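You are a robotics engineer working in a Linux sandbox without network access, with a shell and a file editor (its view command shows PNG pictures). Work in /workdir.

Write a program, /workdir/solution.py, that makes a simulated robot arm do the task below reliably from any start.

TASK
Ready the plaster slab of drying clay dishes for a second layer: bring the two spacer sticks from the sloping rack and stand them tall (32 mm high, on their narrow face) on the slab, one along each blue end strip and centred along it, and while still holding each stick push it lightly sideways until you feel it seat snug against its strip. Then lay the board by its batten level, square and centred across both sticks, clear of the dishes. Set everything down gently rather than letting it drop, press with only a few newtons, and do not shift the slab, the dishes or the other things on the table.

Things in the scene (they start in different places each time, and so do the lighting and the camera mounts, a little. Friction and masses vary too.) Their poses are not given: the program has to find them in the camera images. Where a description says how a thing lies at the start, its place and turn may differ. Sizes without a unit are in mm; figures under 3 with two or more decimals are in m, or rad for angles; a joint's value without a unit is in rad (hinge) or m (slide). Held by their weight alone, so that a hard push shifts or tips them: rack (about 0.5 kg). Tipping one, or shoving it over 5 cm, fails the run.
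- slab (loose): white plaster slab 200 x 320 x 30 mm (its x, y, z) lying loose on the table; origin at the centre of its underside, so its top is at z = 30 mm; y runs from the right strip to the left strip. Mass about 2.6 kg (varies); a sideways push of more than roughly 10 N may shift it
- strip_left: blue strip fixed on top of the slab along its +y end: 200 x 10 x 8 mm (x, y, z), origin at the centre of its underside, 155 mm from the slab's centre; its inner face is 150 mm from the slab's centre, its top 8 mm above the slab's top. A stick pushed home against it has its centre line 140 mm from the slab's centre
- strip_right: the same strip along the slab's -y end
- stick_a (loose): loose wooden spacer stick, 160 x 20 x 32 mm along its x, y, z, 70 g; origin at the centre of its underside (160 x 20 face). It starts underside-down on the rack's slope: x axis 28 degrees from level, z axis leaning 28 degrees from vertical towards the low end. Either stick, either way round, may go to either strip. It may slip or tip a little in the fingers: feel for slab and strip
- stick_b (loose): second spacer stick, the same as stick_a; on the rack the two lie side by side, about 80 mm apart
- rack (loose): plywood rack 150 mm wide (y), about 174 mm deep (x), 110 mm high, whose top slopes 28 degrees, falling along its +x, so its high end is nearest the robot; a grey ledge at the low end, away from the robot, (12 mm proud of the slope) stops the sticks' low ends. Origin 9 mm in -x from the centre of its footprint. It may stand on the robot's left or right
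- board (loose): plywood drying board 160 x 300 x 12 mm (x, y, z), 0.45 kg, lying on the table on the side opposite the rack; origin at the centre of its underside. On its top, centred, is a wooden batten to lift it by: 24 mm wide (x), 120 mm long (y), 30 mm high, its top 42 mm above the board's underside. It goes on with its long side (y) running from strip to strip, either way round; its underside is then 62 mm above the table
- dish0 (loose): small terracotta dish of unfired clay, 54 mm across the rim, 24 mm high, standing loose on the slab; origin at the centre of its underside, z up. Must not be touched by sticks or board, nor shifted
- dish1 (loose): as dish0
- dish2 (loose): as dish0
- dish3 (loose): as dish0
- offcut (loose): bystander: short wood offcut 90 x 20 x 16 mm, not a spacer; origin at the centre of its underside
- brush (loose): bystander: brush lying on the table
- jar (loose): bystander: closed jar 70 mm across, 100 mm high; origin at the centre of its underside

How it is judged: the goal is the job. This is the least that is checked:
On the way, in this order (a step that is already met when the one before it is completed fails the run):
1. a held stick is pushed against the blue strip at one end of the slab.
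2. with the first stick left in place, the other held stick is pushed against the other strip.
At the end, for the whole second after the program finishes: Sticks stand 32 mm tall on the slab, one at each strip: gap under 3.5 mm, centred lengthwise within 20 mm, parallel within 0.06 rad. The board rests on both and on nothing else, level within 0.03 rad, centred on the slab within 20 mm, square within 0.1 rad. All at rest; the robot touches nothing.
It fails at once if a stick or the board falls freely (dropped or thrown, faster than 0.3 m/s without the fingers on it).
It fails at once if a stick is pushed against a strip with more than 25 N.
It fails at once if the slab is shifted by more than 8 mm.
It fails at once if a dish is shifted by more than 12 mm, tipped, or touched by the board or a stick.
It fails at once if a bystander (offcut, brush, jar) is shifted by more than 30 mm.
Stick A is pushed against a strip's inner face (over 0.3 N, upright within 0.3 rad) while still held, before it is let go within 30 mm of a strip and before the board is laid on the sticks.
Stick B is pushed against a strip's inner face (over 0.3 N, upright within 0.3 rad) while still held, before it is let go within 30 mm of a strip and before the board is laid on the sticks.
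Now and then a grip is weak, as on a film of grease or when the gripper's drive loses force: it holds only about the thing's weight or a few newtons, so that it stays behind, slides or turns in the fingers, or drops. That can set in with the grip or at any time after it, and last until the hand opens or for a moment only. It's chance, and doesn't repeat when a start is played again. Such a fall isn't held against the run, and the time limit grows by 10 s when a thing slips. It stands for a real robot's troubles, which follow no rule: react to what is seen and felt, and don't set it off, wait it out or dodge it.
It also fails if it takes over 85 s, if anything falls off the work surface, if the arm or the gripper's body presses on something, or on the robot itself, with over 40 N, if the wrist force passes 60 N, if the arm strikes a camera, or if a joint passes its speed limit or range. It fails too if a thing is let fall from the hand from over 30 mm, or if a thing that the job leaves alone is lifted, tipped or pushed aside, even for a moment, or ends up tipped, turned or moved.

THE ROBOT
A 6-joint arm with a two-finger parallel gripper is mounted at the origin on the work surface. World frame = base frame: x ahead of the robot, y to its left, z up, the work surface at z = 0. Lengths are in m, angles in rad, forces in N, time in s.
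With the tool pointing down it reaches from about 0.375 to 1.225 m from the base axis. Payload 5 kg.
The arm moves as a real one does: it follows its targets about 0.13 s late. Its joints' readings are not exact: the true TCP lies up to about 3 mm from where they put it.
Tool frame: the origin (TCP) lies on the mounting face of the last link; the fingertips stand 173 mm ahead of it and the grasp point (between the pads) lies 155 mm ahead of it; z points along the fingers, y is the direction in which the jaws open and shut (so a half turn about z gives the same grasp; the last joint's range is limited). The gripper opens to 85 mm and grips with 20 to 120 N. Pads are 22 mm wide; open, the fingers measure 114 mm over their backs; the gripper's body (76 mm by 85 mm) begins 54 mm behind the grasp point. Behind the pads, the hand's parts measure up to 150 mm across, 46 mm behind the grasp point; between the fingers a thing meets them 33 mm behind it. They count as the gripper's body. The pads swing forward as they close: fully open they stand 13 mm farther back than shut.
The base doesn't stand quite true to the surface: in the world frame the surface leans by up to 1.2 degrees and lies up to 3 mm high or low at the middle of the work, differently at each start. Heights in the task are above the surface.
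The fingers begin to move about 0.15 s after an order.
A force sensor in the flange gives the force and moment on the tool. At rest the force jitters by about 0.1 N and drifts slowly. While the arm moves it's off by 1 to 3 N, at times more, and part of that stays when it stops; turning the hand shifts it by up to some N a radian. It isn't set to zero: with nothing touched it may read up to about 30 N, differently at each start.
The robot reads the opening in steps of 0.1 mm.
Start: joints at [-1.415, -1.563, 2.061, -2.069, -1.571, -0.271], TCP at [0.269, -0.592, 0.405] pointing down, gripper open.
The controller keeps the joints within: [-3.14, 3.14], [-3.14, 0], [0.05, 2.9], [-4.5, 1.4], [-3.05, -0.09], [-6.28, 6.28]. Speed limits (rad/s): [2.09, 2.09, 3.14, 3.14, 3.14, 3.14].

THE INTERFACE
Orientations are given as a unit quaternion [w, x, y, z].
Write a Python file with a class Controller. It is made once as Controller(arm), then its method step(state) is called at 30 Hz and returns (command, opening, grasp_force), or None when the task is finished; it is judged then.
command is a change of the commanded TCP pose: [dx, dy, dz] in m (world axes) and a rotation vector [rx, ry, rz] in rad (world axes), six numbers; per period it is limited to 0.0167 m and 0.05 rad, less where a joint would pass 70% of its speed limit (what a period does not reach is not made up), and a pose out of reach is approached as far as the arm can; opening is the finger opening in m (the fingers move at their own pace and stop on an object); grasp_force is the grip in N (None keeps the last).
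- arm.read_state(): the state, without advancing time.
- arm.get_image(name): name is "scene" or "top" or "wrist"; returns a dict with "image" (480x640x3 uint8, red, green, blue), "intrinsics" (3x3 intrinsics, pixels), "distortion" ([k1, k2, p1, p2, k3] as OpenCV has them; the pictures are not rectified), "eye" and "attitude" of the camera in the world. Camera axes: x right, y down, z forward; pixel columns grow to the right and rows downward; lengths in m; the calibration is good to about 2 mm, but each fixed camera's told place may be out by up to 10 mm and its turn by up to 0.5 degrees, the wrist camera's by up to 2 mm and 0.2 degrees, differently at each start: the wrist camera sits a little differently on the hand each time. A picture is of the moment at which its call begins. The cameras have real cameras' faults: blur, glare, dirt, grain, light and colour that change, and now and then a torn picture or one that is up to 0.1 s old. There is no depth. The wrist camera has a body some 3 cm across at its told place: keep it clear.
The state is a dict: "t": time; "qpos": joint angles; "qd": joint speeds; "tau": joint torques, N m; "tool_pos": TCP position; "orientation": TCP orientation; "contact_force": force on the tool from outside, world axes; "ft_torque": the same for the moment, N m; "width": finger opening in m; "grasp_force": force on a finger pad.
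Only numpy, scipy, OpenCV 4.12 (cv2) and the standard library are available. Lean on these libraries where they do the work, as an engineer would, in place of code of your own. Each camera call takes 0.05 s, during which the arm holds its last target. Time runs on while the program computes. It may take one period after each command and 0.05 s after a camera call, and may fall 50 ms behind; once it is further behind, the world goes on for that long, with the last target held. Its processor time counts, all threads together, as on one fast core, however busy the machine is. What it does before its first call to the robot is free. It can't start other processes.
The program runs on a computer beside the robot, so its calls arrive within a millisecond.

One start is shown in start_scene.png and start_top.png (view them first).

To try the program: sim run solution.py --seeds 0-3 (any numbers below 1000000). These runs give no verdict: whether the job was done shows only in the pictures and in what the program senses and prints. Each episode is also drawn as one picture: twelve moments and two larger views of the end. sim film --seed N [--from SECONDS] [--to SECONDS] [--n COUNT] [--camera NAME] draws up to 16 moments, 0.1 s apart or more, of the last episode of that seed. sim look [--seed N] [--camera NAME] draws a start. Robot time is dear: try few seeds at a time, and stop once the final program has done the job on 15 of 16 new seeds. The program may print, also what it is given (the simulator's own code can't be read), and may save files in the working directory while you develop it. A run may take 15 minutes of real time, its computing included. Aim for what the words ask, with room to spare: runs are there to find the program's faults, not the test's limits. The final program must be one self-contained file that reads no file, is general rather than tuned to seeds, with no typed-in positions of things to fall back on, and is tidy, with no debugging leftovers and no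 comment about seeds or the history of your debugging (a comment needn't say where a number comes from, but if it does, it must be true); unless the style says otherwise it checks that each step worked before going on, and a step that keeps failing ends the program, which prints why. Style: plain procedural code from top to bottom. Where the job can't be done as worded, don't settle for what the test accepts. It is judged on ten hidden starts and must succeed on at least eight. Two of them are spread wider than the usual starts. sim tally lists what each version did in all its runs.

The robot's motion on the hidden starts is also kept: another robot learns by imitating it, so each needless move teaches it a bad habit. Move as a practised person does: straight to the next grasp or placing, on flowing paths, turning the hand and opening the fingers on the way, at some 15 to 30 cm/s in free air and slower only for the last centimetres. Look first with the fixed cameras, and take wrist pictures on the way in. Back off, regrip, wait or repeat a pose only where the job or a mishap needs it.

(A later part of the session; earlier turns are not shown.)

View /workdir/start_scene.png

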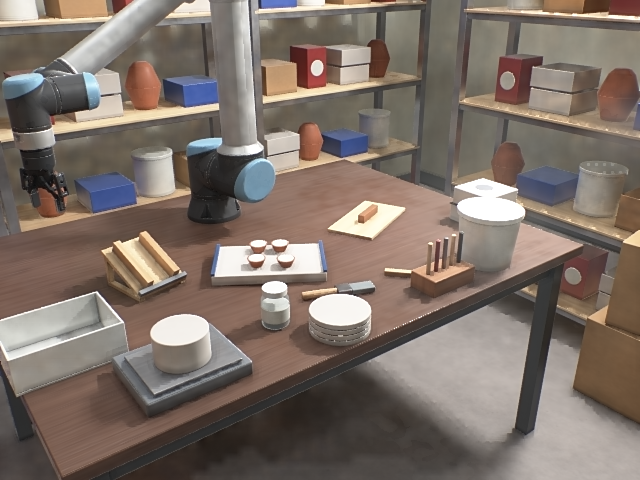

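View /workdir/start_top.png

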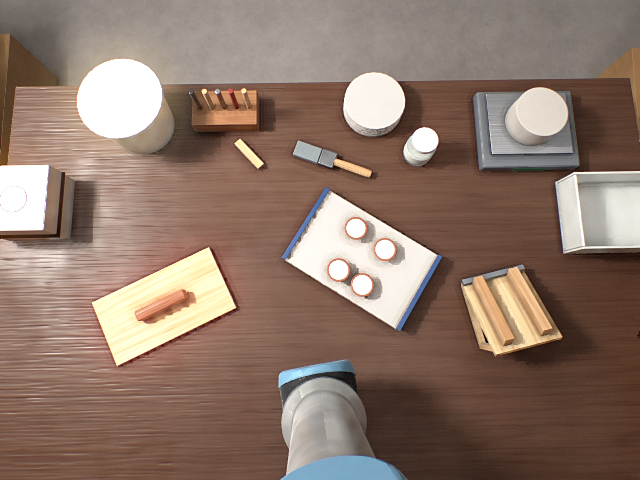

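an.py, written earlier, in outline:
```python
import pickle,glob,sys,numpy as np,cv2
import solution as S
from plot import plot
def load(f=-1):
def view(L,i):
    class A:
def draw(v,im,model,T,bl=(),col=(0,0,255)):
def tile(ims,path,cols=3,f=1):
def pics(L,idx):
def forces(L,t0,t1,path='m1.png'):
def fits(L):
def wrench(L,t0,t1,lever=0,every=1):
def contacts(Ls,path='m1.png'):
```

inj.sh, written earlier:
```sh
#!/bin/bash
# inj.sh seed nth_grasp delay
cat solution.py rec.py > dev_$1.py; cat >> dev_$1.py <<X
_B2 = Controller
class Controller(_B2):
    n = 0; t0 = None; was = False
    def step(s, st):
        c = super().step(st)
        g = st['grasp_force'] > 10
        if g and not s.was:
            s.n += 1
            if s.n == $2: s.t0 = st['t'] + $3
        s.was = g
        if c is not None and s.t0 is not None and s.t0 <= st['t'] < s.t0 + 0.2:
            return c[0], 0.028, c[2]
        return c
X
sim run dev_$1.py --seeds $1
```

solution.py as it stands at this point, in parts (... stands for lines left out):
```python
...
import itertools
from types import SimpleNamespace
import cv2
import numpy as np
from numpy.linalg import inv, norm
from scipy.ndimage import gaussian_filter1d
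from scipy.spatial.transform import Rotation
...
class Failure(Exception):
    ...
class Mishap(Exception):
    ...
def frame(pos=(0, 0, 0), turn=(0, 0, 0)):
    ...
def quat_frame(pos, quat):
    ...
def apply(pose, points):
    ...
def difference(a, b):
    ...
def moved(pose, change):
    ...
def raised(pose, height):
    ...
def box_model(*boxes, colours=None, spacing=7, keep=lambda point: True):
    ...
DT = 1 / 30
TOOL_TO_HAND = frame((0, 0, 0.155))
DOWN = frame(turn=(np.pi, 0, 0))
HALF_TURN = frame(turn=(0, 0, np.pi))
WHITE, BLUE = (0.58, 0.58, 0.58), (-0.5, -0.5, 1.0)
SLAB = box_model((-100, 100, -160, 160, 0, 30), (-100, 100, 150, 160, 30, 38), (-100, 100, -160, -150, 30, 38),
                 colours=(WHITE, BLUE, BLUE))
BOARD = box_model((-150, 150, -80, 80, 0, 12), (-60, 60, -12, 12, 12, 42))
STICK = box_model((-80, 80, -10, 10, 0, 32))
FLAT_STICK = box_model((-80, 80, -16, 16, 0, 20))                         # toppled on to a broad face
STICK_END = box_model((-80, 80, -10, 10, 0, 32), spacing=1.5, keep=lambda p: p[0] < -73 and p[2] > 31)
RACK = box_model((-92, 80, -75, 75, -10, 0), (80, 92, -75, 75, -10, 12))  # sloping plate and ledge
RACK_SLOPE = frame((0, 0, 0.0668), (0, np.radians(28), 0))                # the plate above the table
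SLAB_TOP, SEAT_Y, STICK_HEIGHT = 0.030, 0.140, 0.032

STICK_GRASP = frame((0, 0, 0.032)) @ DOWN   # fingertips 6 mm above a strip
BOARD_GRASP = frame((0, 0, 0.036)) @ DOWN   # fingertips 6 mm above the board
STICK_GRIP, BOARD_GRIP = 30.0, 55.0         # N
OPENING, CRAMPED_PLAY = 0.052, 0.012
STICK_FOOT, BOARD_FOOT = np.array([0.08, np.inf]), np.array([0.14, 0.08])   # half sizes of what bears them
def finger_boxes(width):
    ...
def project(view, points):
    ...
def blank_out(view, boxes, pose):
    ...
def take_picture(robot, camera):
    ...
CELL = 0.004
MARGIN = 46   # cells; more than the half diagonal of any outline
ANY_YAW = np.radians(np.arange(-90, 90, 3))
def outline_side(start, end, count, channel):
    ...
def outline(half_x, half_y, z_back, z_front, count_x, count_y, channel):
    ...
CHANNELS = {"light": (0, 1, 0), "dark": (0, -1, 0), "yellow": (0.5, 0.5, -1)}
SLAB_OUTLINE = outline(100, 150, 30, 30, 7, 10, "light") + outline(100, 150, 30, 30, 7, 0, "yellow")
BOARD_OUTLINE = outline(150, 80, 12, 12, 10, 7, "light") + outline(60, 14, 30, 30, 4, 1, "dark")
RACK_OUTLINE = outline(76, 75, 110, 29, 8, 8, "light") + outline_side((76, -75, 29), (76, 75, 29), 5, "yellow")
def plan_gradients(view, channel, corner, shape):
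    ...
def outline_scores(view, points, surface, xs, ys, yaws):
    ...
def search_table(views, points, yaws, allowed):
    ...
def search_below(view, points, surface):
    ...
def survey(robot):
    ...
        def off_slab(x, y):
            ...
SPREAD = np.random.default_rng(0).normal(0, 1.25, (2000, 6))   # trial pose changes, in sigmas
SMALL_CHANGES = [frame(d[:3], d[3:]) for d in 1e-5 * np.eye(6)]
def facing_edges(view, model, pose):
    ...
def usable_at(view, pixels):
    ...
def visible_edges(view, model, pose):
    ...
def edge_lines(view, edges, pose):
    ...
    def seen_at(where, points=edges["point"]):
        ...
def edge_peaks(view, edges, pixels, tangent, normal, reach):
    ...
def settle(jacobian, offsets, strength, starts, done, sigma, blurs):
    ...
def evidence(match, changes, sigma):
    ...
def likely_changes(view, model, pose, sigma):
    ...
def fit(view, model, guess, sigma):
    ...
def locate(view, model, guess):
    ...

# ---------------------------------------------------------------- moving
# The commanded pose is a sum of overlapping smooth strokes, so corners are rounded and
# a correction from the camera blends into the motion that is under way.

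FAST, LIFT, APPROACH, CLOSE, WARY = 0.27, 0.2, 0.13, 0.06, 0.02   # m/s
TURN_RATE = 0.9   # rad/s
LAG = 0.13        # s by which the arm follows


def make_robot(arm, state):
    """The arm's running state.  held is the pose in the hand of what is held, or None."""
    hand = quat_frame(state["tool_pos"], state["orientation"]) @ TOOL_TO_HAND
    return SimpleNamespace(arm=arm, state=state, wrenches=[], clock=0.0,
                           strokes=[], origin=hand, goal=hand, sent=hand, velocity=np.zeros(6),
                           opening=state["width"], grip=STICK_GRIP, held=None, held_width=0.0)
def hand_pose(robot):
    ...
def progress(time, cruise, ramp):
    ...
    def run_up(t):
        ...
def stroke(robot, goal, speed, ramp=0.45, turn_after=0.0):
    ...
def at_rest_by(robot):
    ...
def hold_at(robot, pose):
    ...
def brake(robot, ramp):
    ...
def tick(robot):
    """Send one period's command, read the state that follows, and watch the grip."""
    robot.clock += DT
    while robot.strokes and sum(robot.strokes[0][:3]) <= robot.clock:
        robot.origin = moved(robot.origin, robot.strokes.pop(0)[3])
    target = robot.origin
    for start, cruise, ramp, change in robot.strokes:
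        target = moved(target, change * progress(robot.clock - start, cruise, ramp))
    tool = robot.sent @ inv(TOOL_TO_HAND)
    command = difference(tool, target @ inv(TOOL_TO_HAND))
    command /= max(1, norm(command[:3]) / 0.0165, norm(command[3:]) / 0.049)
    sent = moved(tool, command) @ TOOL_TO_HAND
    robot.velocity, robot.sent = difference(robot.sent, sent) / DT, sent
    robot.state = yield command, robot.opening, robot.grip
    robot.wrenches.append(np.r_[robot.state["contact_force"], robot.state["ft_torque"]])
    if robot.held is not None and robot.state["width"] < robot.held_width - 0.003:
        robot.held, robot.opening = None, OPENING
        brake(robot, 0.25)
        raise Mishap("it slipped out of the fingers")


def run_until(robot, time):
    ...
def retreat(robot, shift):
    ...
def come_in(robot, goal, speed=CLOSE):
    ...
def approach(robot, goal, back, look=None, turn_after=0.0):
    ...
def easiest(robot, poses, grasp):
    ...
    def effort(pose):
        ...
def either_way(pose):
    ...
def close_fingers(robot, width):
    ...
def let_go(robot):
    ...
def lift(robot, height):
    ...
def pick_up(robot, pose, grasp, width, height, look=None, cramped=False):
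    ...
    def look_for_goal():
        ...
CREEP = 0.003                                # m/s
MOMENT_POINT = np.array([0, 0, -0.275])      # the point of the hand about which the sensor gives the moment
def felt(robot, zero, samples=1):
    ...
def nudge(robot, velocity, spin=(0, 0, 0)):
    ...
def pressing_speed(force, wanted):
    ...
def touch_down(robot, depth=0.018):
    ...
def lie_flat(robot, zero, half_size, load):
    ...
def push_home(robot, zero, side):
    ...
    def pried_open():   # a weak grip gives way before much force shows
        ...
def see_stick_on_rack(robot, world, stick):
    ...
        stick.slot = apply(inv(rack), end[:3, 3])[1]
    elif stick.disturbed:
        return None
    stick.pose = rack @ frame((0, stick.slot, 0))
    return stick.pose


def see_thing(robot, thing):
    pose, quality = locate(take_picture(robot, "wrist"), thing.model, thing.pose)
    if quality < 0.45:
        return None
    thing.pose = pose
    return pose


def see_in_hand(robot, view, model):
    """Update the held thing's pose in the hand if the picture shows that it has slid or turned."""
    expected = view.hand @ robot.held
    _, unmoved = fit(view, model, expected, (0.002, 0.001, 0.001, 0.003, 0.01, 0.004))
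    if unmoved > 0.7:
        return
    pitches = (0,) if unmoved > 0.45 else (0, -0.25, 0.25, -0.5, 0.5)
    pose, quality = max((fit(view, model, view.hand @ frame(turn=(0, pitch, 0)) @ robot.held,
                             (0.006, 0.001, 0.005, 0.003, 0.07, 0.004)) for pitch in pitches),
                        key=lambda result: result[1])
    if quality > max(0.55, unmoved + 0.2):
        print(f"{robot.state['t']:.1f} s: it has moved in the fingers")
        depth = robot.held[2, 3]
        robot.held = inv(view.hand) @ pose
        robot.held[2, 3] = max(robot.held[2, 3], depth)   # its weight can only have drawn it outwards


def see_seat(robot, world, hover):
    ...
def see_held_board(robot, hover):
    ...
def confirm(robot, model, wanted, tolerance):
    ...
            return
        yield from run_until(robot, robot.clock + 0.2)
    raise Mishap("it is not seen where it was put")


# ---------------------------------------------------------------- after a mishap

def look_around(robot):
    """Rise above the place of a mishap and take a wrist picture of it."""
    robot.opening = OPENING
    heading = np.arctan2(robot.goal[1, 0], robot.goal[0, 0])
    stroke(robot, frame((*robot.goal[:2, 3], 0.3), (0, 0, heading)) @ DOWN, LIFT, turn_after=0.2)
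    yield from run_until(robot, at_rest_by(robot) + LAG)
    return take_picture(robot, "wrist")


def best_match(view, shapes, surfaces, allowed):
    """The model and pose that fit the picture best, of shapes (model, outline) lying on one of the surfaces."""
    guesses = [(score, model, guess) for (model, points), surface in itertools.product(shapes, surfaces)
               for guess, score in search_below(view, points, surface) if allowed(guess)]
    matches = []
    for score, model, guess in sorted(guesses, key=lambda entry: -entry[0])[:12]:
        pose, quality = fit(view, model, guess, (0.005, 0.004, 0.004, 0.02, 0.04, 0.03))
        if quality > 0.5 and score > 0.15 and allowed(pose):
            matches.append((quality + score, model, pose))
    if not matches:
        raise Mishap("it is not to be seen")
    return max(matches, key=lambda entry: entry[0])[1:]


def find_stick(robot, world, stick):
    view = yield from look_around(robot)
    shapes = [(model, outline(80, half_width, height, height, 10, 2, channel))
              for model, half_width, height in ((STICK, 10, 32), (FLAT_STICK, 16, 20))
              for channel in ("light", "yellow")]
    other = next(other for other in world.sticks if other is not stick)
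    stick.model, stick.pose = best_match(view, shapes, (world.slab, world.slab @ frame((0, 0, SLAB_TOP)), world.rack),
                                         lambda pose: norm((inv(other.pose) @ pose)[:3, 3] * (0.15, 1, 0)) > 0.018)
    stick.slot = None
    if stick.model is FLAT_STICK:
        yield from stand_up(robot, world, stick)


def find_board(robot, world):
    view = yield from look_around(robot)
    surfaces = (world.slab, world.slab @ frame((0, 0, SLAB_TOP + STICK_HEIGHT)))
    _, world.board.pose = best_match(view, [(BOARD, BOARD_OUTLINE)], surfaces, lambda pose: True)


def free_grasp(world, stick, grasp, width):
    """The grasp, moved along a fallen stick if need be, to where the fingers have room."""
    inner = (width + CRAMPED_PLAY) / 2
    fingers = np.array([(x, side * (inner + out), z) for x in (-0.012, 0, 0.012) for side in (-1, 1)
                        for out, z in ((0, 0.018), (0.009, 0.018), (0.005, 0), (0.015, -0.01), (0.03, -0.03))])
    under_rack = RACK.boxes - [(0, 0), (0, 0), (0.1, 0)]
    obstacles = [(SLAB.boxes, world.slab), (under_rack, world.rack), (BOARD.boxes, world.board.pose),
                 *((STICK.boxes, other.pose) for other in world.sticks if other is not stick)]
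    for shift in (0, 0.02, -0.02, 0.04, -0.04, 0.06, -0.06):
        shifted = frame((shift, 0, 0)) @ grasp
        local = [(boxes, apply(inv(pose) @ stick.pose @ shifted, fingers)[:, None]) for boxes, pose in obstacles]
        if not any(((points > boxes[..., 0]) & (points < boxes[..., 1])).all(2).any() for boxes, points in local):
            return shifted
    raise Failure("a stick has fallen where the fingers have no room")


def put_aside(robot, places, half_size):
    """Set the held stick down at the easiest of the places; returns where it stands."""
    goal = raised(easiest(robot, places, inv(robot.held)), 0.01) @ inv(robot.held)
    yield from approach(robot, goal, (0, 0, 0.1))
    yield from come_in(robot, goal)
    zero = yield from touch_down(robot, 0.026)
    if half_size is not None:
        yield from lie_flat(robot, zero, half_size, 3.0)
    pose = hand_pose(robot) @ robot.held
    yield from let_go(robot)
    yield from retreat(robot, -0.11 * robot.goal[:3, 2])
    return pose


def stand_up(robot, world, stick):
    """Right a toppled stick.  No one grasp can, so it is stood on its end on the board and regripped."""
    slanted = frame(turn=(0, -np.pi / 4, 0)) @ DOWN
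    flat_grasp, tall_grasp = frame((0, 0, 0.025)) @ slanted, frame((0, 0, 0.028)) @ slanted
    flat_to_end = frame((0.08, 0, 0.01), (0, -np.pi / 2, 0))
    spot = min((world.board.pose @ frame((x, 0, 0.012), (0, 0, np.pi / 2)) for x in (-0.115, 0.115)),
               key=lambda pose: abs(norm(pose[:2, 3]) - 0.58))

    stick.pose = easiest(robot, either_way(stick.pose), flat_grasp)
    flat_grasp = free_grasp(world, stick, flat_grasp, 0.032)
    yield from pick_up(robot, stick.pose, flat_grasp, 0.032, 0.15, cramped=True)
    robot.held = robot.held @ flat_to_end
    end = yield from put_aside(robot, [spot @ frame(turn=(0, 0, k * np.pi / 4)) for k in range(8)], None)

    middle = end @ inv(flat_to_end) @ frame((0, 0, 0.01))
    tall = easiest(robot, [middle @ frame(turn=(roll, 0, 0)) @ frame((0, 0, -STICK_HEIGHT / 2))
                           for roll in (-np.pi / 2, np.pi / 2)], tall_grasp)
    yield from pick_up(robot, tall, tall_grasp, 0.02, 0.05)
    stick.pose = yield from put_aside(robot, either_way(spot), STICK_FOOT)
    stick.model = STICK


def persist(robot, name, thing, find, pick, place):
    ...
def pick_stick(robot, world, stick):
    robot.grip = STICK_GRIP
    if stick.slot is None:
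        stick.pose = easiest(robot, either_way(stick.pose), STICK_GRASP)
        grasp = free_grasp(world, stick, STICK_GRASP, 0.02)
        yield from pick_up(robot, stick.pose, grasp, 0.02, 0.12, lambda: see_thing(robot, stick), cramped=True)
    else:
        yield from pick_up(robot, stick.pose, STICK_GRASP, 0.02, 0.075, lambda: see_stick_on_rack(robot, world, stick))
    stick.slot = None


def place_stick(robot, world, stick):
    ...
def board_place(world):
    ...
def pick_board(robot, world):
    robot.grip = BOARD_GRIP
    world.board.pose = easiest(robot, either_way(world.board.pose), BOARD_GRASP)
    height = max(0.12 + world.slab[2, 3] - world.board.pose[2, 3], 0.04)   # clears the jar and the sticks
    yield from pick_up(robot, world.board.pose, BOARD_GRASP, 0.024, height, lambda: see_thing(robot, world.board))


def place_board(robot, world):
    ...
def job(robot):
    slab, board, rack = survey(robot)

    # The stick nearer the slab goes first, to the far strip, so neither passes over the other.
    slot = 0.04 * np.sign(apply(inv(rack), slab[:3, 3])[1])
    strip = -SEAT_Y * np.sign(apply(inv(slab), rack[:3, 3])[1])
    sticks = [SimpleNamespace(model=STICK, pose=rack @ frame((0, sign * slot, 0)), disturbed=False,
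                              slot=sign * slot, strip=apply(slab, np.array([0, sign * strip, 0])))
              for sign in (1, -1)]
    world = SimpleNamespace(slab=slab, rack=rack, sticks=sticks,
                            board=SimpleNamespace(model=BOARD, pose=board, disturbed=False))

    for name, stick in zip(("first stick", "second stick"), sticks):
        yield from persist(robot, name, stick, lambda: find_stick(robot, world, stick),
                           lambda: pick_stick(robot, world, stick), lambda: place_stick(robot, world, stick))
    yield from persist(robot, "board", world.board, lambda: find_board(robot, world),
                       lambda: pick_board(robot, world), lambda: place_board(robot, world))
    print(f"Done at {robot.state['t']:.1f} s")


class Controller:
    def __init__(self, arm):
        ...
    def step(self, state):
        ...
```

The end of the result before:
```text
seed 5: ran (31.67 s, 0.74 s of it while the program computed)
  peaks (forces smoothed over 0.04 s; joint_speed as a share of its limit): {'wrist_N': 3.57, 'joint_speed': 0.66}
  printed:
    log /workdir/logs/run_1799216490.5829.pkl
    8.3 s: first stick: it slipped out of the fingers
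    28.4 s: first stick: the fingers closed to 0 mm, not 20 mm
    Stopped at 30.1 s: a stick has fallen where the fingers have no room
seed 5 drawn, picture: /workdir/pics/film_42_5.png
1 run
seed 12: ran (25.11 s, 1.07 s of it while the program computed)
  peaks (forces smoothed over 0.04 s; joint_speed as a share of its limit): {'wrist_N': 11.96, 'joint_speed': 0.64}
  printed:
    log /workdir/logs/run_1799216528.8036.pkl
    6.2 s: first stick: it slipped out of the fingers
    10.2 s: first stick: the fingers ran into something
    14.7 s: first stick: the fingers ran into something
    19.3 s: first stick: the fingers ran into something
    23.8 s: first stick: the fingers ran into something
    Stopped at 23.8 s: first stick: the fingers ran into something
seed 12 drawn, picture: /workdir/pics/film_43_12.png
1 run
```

```bash
cd /workdir; python3 -c "
from an import *
a,b=load(-2),load(-1); fits(b); forces(a,8,31); print(len(a['shot']),len(b['shot'])); tile(pics(a,range(4,len(a['shot'])))[:6]+pics(b,[4,5,6]),'m2.png')
"; sim film --seed 5 --from 11 --to 29 --n 16 --camera scene; ls -t pics | head -1
```

View /workdir/m2.png

View /workdir/pics/part_3_5.png

View /workdir/pics/film_43_12.png

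```text
2 2.92 RACK      q=0.81 pos [ 572.1 -266.8   71. ] d [ 3.  -5.5  6.4] [-0.    -0.001  0.031]
2 2.92 RACK      q=0.84 pos [ 572.1 -266.7   70.7] d [ 0.1  0.1 -0.4] [-0.007 -0.009  0.   ]
2 2.92 STICK_END q=0.91 pos [ 584.8 -231.1   70.4] d [ 1.1 -2.3 -0.1] [ 0. -0.  0.]
3 3.10 RACK      q=0.89 pos [ 571.2 -266.4   69.3] d [-0.1  0.  -1.6] [-0.001 -0.    -0.001]
3 3.10 RACK      q=0.90 pos [ 571.2 -266.2   69.2] d [-0.   0.1 -0.2] [-0.006  0.    -0.   ]
3 3.10 STICK_END q=0.94 pos [ 583.2 -230.5   69.1] d [ 0.3 -0.1 -0. ] [-0. -0. -0.]
4 7.35 FLAT_STICK q=0.61 pos [629.6 -70.2  31.6] d [-2.7 -0.2  1.6] [0.002 0.009 0.021]
4 7.35 FLAT_STICK q=0.52 pos [635.8 -62.7  69.8] d [-1.9 -0.3 -0.6] [-0.005  0.04   0.013]
4 7.35 FLAT_STICK q=0.45 pos [587.9 -87.7  95.7] d [-0.9 -7.   5. ] [-0.002  0.015  0.037]
4 7.35 FLAT_STICK q=0.44 pos [ 572.1 -111.4   -0.3] d [ 1.6 -0.7 -0.3] [-0.003  0.011  0.016]
4 7.35 FLAT_STICK q=0.42 pos [ 578.8 -100.4   29.9] d [-0.8 -0.1 -0.1] [-0.002  0.007  0.018]
4 7.35 FLAT_STICK q=0.40 pos [551.3 -87.2  29.8] d [ 0.8 -3.1 -0.2] [-0.001  0.004  0.018]
4 7.35 FLAT_STICK q=0.41 pos [532.2 -91.4   1. ] d [ 1.1 -2.7  1. ] [-0.005  0.014  0.015]
4 7.35 STICK     q=0.44 pos [585.1 -81.   88.6] d [ 1.2 -4.5 -3.4] [-0.014  0.04  -0.006]
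4 7.35 FLAT_STICK q=0.50 pos [627.5 -78.8   2.2] d [-1.  -0.7  2.2] [ 0.013 -0.001  0.018]
4 7.35 FLAT_STICK q=0.43 pos [611.6 -60.4  27.5] d [ 5.1 -1.3 -2.5] [ 0.007 -0.002  0.023]
4 7.35 FLAT_STICK q=0.48 pos [809.5  11.1  30.2] d [-11.5  -0.4   0.2] [-0.001 -0.001 -0.004]
4 7.35 FLAT_STICK q=0.48 pos [614.4 -71.9  -0.6] d [12.5 -1.6 -0.6] [0.005 0.003 0.015]
5 11.85 FLAT_STICK q=0.84 pos [630.2 -69.3  32.2] d [ 2.5 -1.1  2.2] [-0.     0.008 -0.026]
5 11.85 FLAT_STICK q=0.58 pos [621.7 -64.1   6.5] d [ 0.6 -0.   6.5] [ 0.001 -0.002 -0.029]
5 11.85 FLAT_STICK q=0.49 pos [ 574.2 -106.2   -0.1] d [-1.9  2.  -0.1] [-0.001  0.025  0.003]
5 11.85 FLAT_STICK q=0.67 pos [630.8 -71.1  63. ] d [-0.7  3.2 -7.6] [ 0.004  0.037 -0.006]
5 11.85 FLAT_STICK q=0.54 pos [ 576.7 -103.9   30.9] d [-0.5  1.3  0.9] [-0.002  0.02   0.066]
5 11.85 FLAT_STICK q=0.55 pos [ 577.4 -105.2   91.2] d [ 0.5 -5.7 -1. ] [-0.001  0.014  0.007]
5 11.85 FLAT_STICK q=0.43 pos [550.  -96.4  -0.2] d [ 0.3 -2.7 -0.2] [0.002 0.011 0.016]
5 11.85 STICK     q=0.50 pos [577.6 -94.5  86.7] d [ 2.4  1.2 -6.5] [-0.003  0.069  0.019]
5 11.85 FLAT_STICK q=0.60 pos [631.7 -70.9   1.6] d [-15.6  -0.6   1.6] [0.    0.006 0.014]
5 11.85 FLAT_STICK q=0.43 pos [550.6 -91.   31.7] d [-1.4 -1.6  1.7] [-0.     0.004  0.016]
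5 11.85 STICK     q=0.51 pos [ 576.6 -104.3   30.3] d [-0.3  0.9  0.3] [-0.     0.015  0.02 ]
5 11.85 FLAT_STICK q=0.44 pos [596.8 -49.3   3. ] d [-0.1 -0.7  3. ] [ 0.001 -0.002  0.019]
6 16.41 FLAT_STICK q=0.86 pos [630.1 -69.3  32.6] d [-2.4  1.4  2.6] [-0.001  0.006 -0.024]
6 16.41 FLAT_STICK q=0.47 pos [ 574.7 -106.    -0.3] d [-2.1  1.5 -0.3] [0.    0.023 0.01 ]
6 16.41 FLAT_STICK q=0.67 pos [630.7 -70.9  63.1] d [-1.3  2.3 -7.5] [ 0.005  0.039 -0.007]
6 16.41 FLAT_STICK q=0.46 pos [ 576.5 -103.6   29.6] d [-1.3  0.5 -0.4] [0.001 0.024 0.004]
6 16.41 FLAT_STICK q=0.61 pos [620.  -63.9   1.8] d [ 2.5 -1.1  1.8] [0.001 0.017 0.015]
6 16.41 FLAT_STICK q=0.54 pos [ 577.7 -104.9   92.2] d [ 0.1 -6.3 -0. ] [-0.001  0.016  0.055]
6 16.41 FLAT_STICK q=0.44 pos [554.1 -98.7  -0.1] d [ 4.3  0.1 -0.1] [-0.002  0.013  0.016]
6 16.41 FLAT_STICK q=0.62 pos [631.4 -71.1   0.6] d [-12.3  -1.3   0.6] [0.001 0.006 0.017]
6 16.41 STICK     q=0.47 pos [578.3 -94.   86.8] d [ 2.1  1.1 -6.1] [-0.003  0.06   0.057]
6 16.41 FLAT_STICK q=0.42 pos [549.8 -90.9  30.1] d [-2.9  1.1  0.1] [-0.     0.004  0.018]
6 16.41 FLAT_STICK q=0.59 pos [607.1 -55.2  29.7] d [-1.2  1.1 -0.3] [-0.    -0.006  0.028]
6 16.41 STICK     q=0.50 pos [ 576.6 -104.2   30.2] d [-1.   0.   0.2] [0.001 0.02  0.018]
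7 20.98 FLAT_STICK q=0.84 pos [630.2 -69.3  32.4] d [1.4 2.  2.4] [-0.002  0.004 -0.025]
7 20.98 FLAT_STICK q=0.48 pos [ 574.5 -105.9   -0. ] d [-2.6  1.4 -0. ] [-0.     0.024  0.009]
7 20.98 FLAT_STICK q=0.57 pos [ 576.6 -103.9   30.6] d [-1.4  0.3  0.6] [-0.     0.023  0.066]
7 20.98 FLAT_STICK q=0.68 pos [630.7 -71.   61.9] d [-1.   2.4 -8.6] [ 0.004  0.034 -0.008]
7 20.98 FLAT_STICK q=0.60 pos [620.  -63.9   1.8] d [ 2.2 -1.   1.8] [0.001 0.018 0.014]
7 20.98 FLAT_STICK q=0.56 pos [ 577.7 -104.9   91.8] d [-0.  -6.3 -0.4] [-0.     0.017  0.054]
7 20.98 FLAT_STICK q=0.44 pos [554.4 -98.9  -0.3] d [ 4.3  0.2 -0.3] [-0.001  0.011  0.016]
7 20.98 FLAT_STICK q=0.61 pos [631.5 -71.1   1.1] d [-12.6  -1.2   1.1] [0.001 0.006 0.016]
7 20.98 STICK     q=0.45 pos [578.3 -94.   86.7] d [ 2.   1.1 -6.2] [-0.003  0.06   0.057]
7 20.98 FLAT_STICK q=0.43 pos [550.2 -91.1  30.6] d [-2.7  1.2  0.6] [-0.     0.009  0.017]
7 20.98 STICK     q=0.50 pos [ 576.5 -104.    30.5] d [-1.4  0.2  0.5] [0.001 0.02  0.02 ]
7 20.98 STICK     q=0.37 pos [577.3 -99.5  -0.3] d [-3.2  4.3 -0.3] [-0.004  0.027  0.024]
6 8
picture: /workdir/pics/part_3_5.png
part_3_5.png
```

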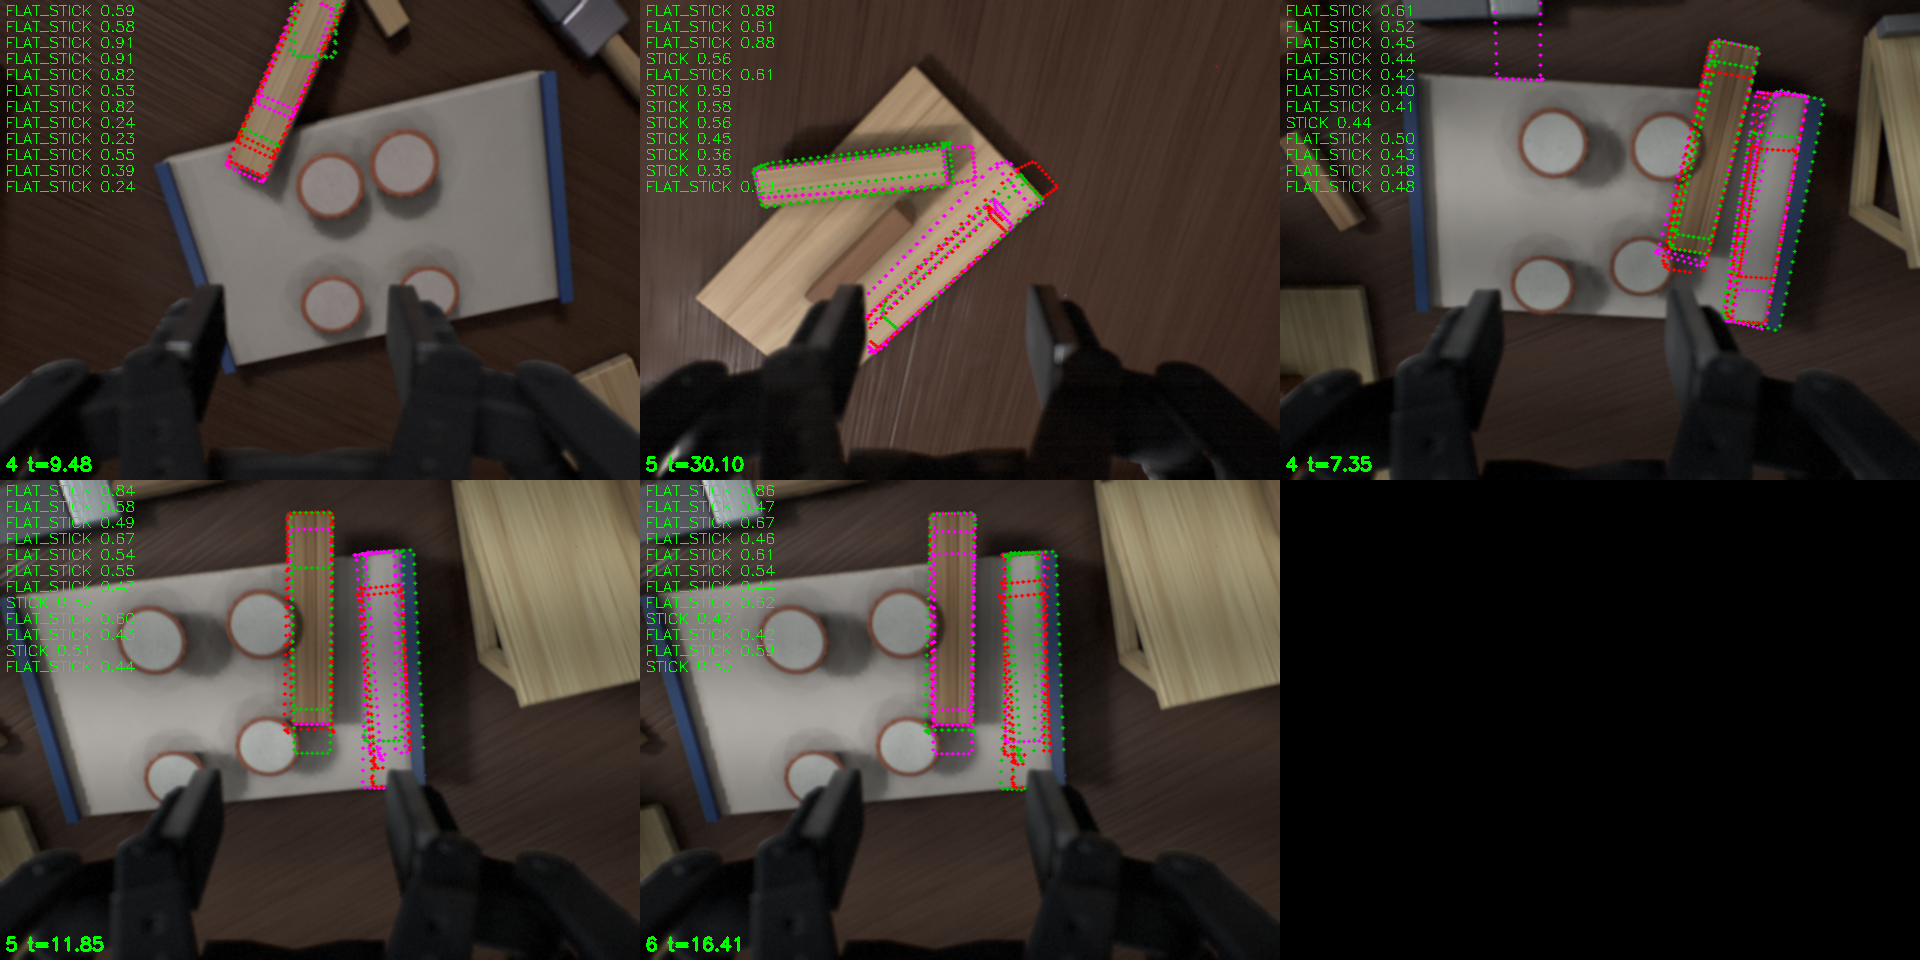

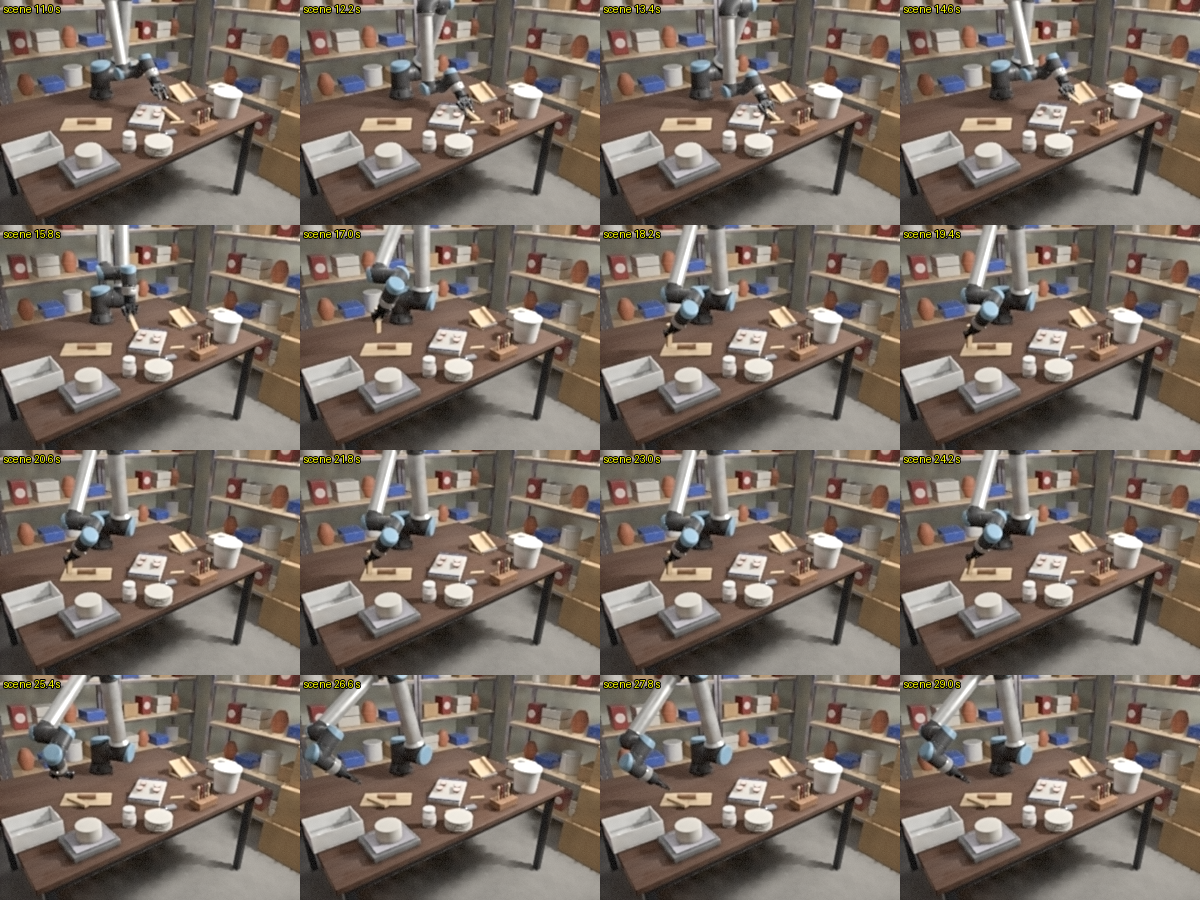

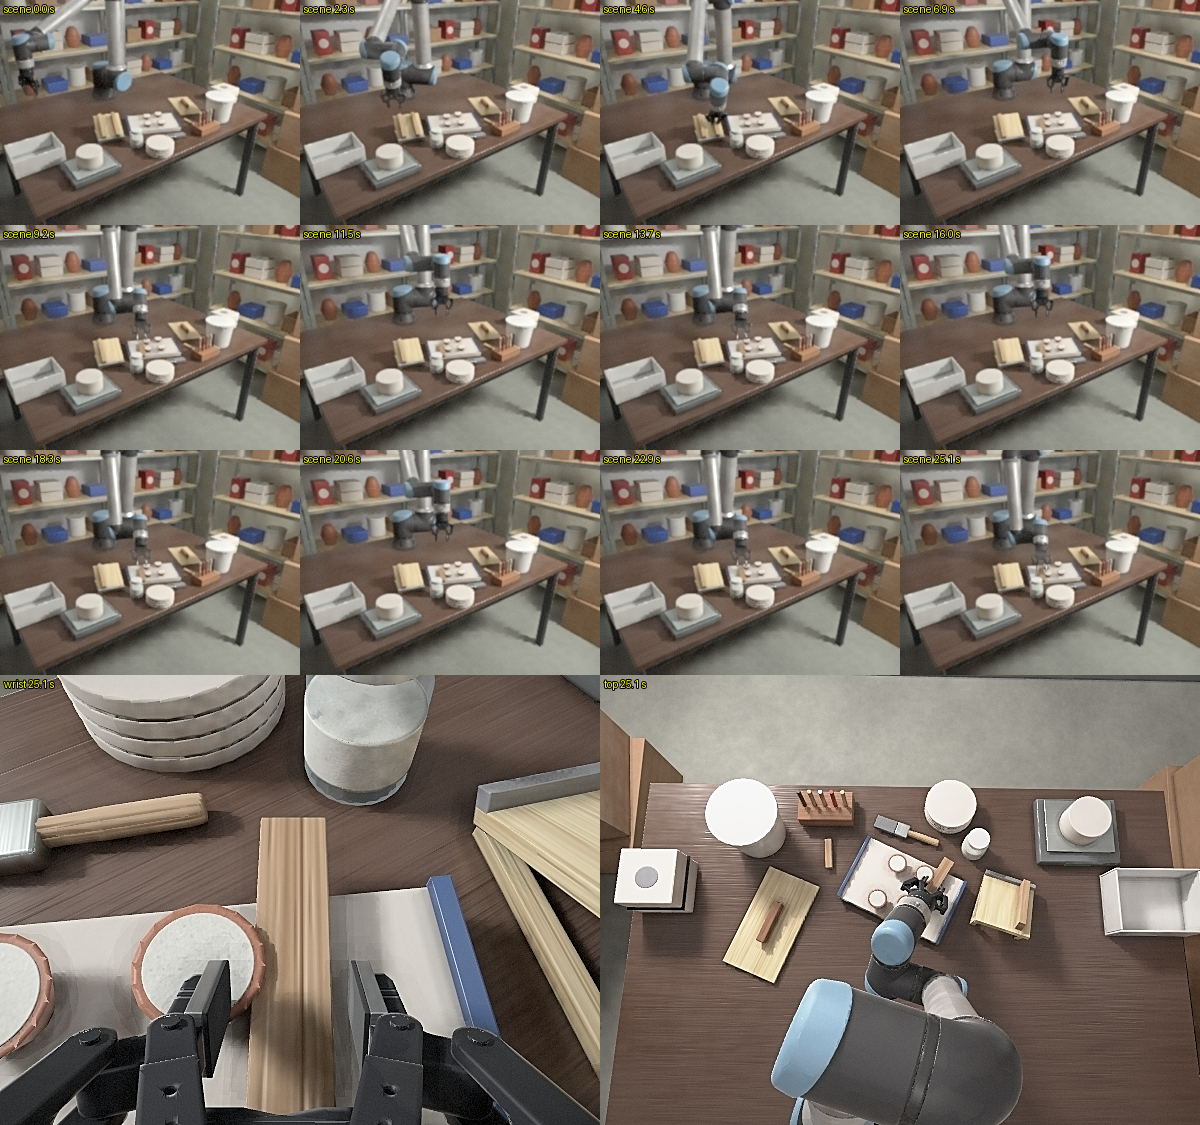

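```bash
cd /workdir; python3 - <<'E'
s=open('solution.py').read()
s=s.replace('''    robot.clock += DT
    while robot.strokes''','''    busiest = max(abs(robot.state["qd"]) / JOINT_SPEEDS)
    robot.clock += DT * np.clip(1.9 - 2 * busiest, 0.5, 1)   # keeps clear of the controller's speed cut
    while robot.strokes''')
s=s.replace("LAG = 0.13        # s by which the arm follows\n","LAG = 0.13        # s by which the arm follows\nJOINT_SPEEDS = np.array([2.09, 2.09, 3.14, 3.14, 3.14, 3.14])\n")
a=s.index('def see_thing'); b=s.index('def see_in_hand')
s=s[:a]+'''def see_board(robot, board):
    pose, quality = locate(take_picture(robot, "wrist"), BOARD, board.pose)
    if quality < 0.45:
        return None
    board.pose = pose
    return pose


def see_fallen_stick(robot, stick, pitches=(0,)):
    view = take_picture(robot, "wrist")
    pose, quality = max((fit(view, stick.model, stick.pose @ frame(turn=(0, pitch, 0)),
                             (0.01, 0.005, 0.007, 0.015, 0.05, 0.02)) for pitch in pitches),
                        key=lambda result: result[1])
    if quality < 0.5:
        return None
    stick.pose = pose
    return pose


'''+s[b:]
s=s.replace("see_thing(robot, world.board)","see_board(robot, world.board)").replace("see_thing(robot, stick)","see_fallen_stick(robot, stick)")
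a=s.index('def look_around'); b=s.index('def best_match')
s=s[:a]+'''def hover_over(robot, pose, height):
    """Stop with the hand pointing down at this height over a pose, heading along it."""
    robot.opening = OPENING
    heading = np.arctan2(pose[1, 0], pose[0, 0])
    stroke(robot, frame((*pose[:2, 3], height), (0, 0, heading)) @ DOWN, LIFT, turn_after=0.2)
    yield from run_until(robot, at_rest_by(robot) + LAG)


'''+s[b:]
a=s.index('def find_stick'); b=s.index('def put_aside')
s=s[:a]+'''def find_stick(robot, world, stick):
    """Look for a lost stick from above; leave it standing tall, with its pose known."""
    yield from hover_over(robot, robot.goal, 0.33)
    shapes = [(model, outline(80, half_width, height, height, 10, 2, channel))
              for model, half_width, height in ((STICK, 10, 32), (FLAT_STICK, 16, 20))
              for channel in ("light", "yellow")]
    surfaces = (world.slab, raised(world.slab, SLAB_TOP), world.rack, raised(world.board.pose, BOARD_TOP))
    other = next(other for other in world.sticks if other is not stick)
    stick.model, pose = best_match(take_picture(robot, "wrist"), shapes, surfaces,
                                   lambda pose: norm((inv(other.pose) @ pose)[:2, 3] * (0.15, 1)) > 0.018)
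    stick.pose, stick.slot = easiest(robot, either_way(pose), DOWN), None

    yield from hover_over(robot, stick.pose, stick.pose[2, 3] + 0.18)
    if see_fallen_stick(robot, stick, pitches=(0, -0.2, 0.2)) is None:
        raise Mishap("it is not to be seen")
    if stick.model is FLAT_STICK:
        yield from stand_up(robot, world, stick)


def find_board(robot, world):
    yield from hover_over(robot, robot.goal, 0.33)
    surfaces = (world.slab, raised(world.slab, SLAB_TOP + STICK_HEIGHT))
    _, world.board.pose = best_match(take_picture(robot, "wrist"), [(BOARD, BOARD_OUTLINE)], surfaces, lambda _: True)


def free_grasp(world, stick, grasp, width):
    """The grasp, moved along a fallen stick to a place that has room for the fingers and has not failed."""
    inner = (width + CRAMPED_PLAY) / 2
    fingers = np.array([(x, side * (inner + out), z) for x in (-0.011, 0, 0.011) for side in (-1, 1)
                        for out, z in ((0, 0.017), (0.009, 0.017), (0.005, 0), (0.015, -0.01), (0.03, -0.03))])
    down_to_table = RACK.boxes - [(0, 0), (0, 0), (0.1, 0)]
    obstacles = [(SLAB.boxes, world.slab), (down_to_table, world.rack), (BOARD.boxes, world.board.pose),
                 *((STICK.boxes, other.pose) for other in world.sticks if other is not stick)]
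    for shift in (0, -0.02, 0.02, -0.04, 0.04, -0.06, 0.06):
        shifted = frame((shift, 0, 0)) @ grasp
        local = [(boxes, apply(inv(pose) @ stick.pose @ shifted, fingers)[:, None]) for boxes, pose in obstacles]
        blocked = any(((points > boxes[..., 0]) & (points < boxes[..., 1])).all(2).any() for boxes, points in local)
        spot = (stick.pose @ shifted)[:3, 3]
        if not blocked and all(norm(spot - tried) > 0.03 for tried in stick.tried):
            stick.tried.append(spot)
            return shifted
    raise Failure("a stick has fallen where the fingers have no room")


'''+s[b:]
s=s.replace("flat_grasp, 0.032, 0.15, cramped=True)","flat_grasp, 0.032, 0.15, lambda: see_fallen_stick(robot, stick), cramped=True)")
s=s.replace("frame((x, 0, 0.012), (0, 0, np.pi / 2))","frame((x, 0, BOARD_TOP), (0, 0, np.pi / 2))")
s=s.replace("SLAB_TOP, SEAT_Y, STICK_HEIGHT = 0.030, 0.140, 0.032","SLAB_TOP, BOARD_TOP, STICK_HEIGHT, SEAT_Y = 0.030, 0.012, 0.032, 0.140")
s=s.replace("disturbed=False,\n                              slot=","disturbed=False, tried=[],\n                              slot=")
open('solution.py','w').write(s)
E
./inj.sh 5 1 0.95
```

```text
seed 5: ran (41.58 s, 0.67 s of it while the program computed)
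  peaks (forces smoothed over 0.04 s; joint_speed as a share of its limit): {'wrist_N': 8.45, 'joint_speed': 0.34}
  printed:
    log /workdir/logs/run_1799216648.7441.pkl
    7.5 s: the grip went weak; gripping again
    seated 16.9333 [-1.000e-04 -1.402e-01  2.900e-02] [ 0.002 -0.001  0.   ]
    seated 28.15 [0.     0.1396 0.033 ] [-0.003  0.003  0.001]
    rests 39.1667 [-0.0003  0.0001 -0.003   0.012  -0.0041 -0.0001]
    Done at 40.2 s
seed 5 drawn, picture: /workdir/pics/film_44_5.png
1 run
```

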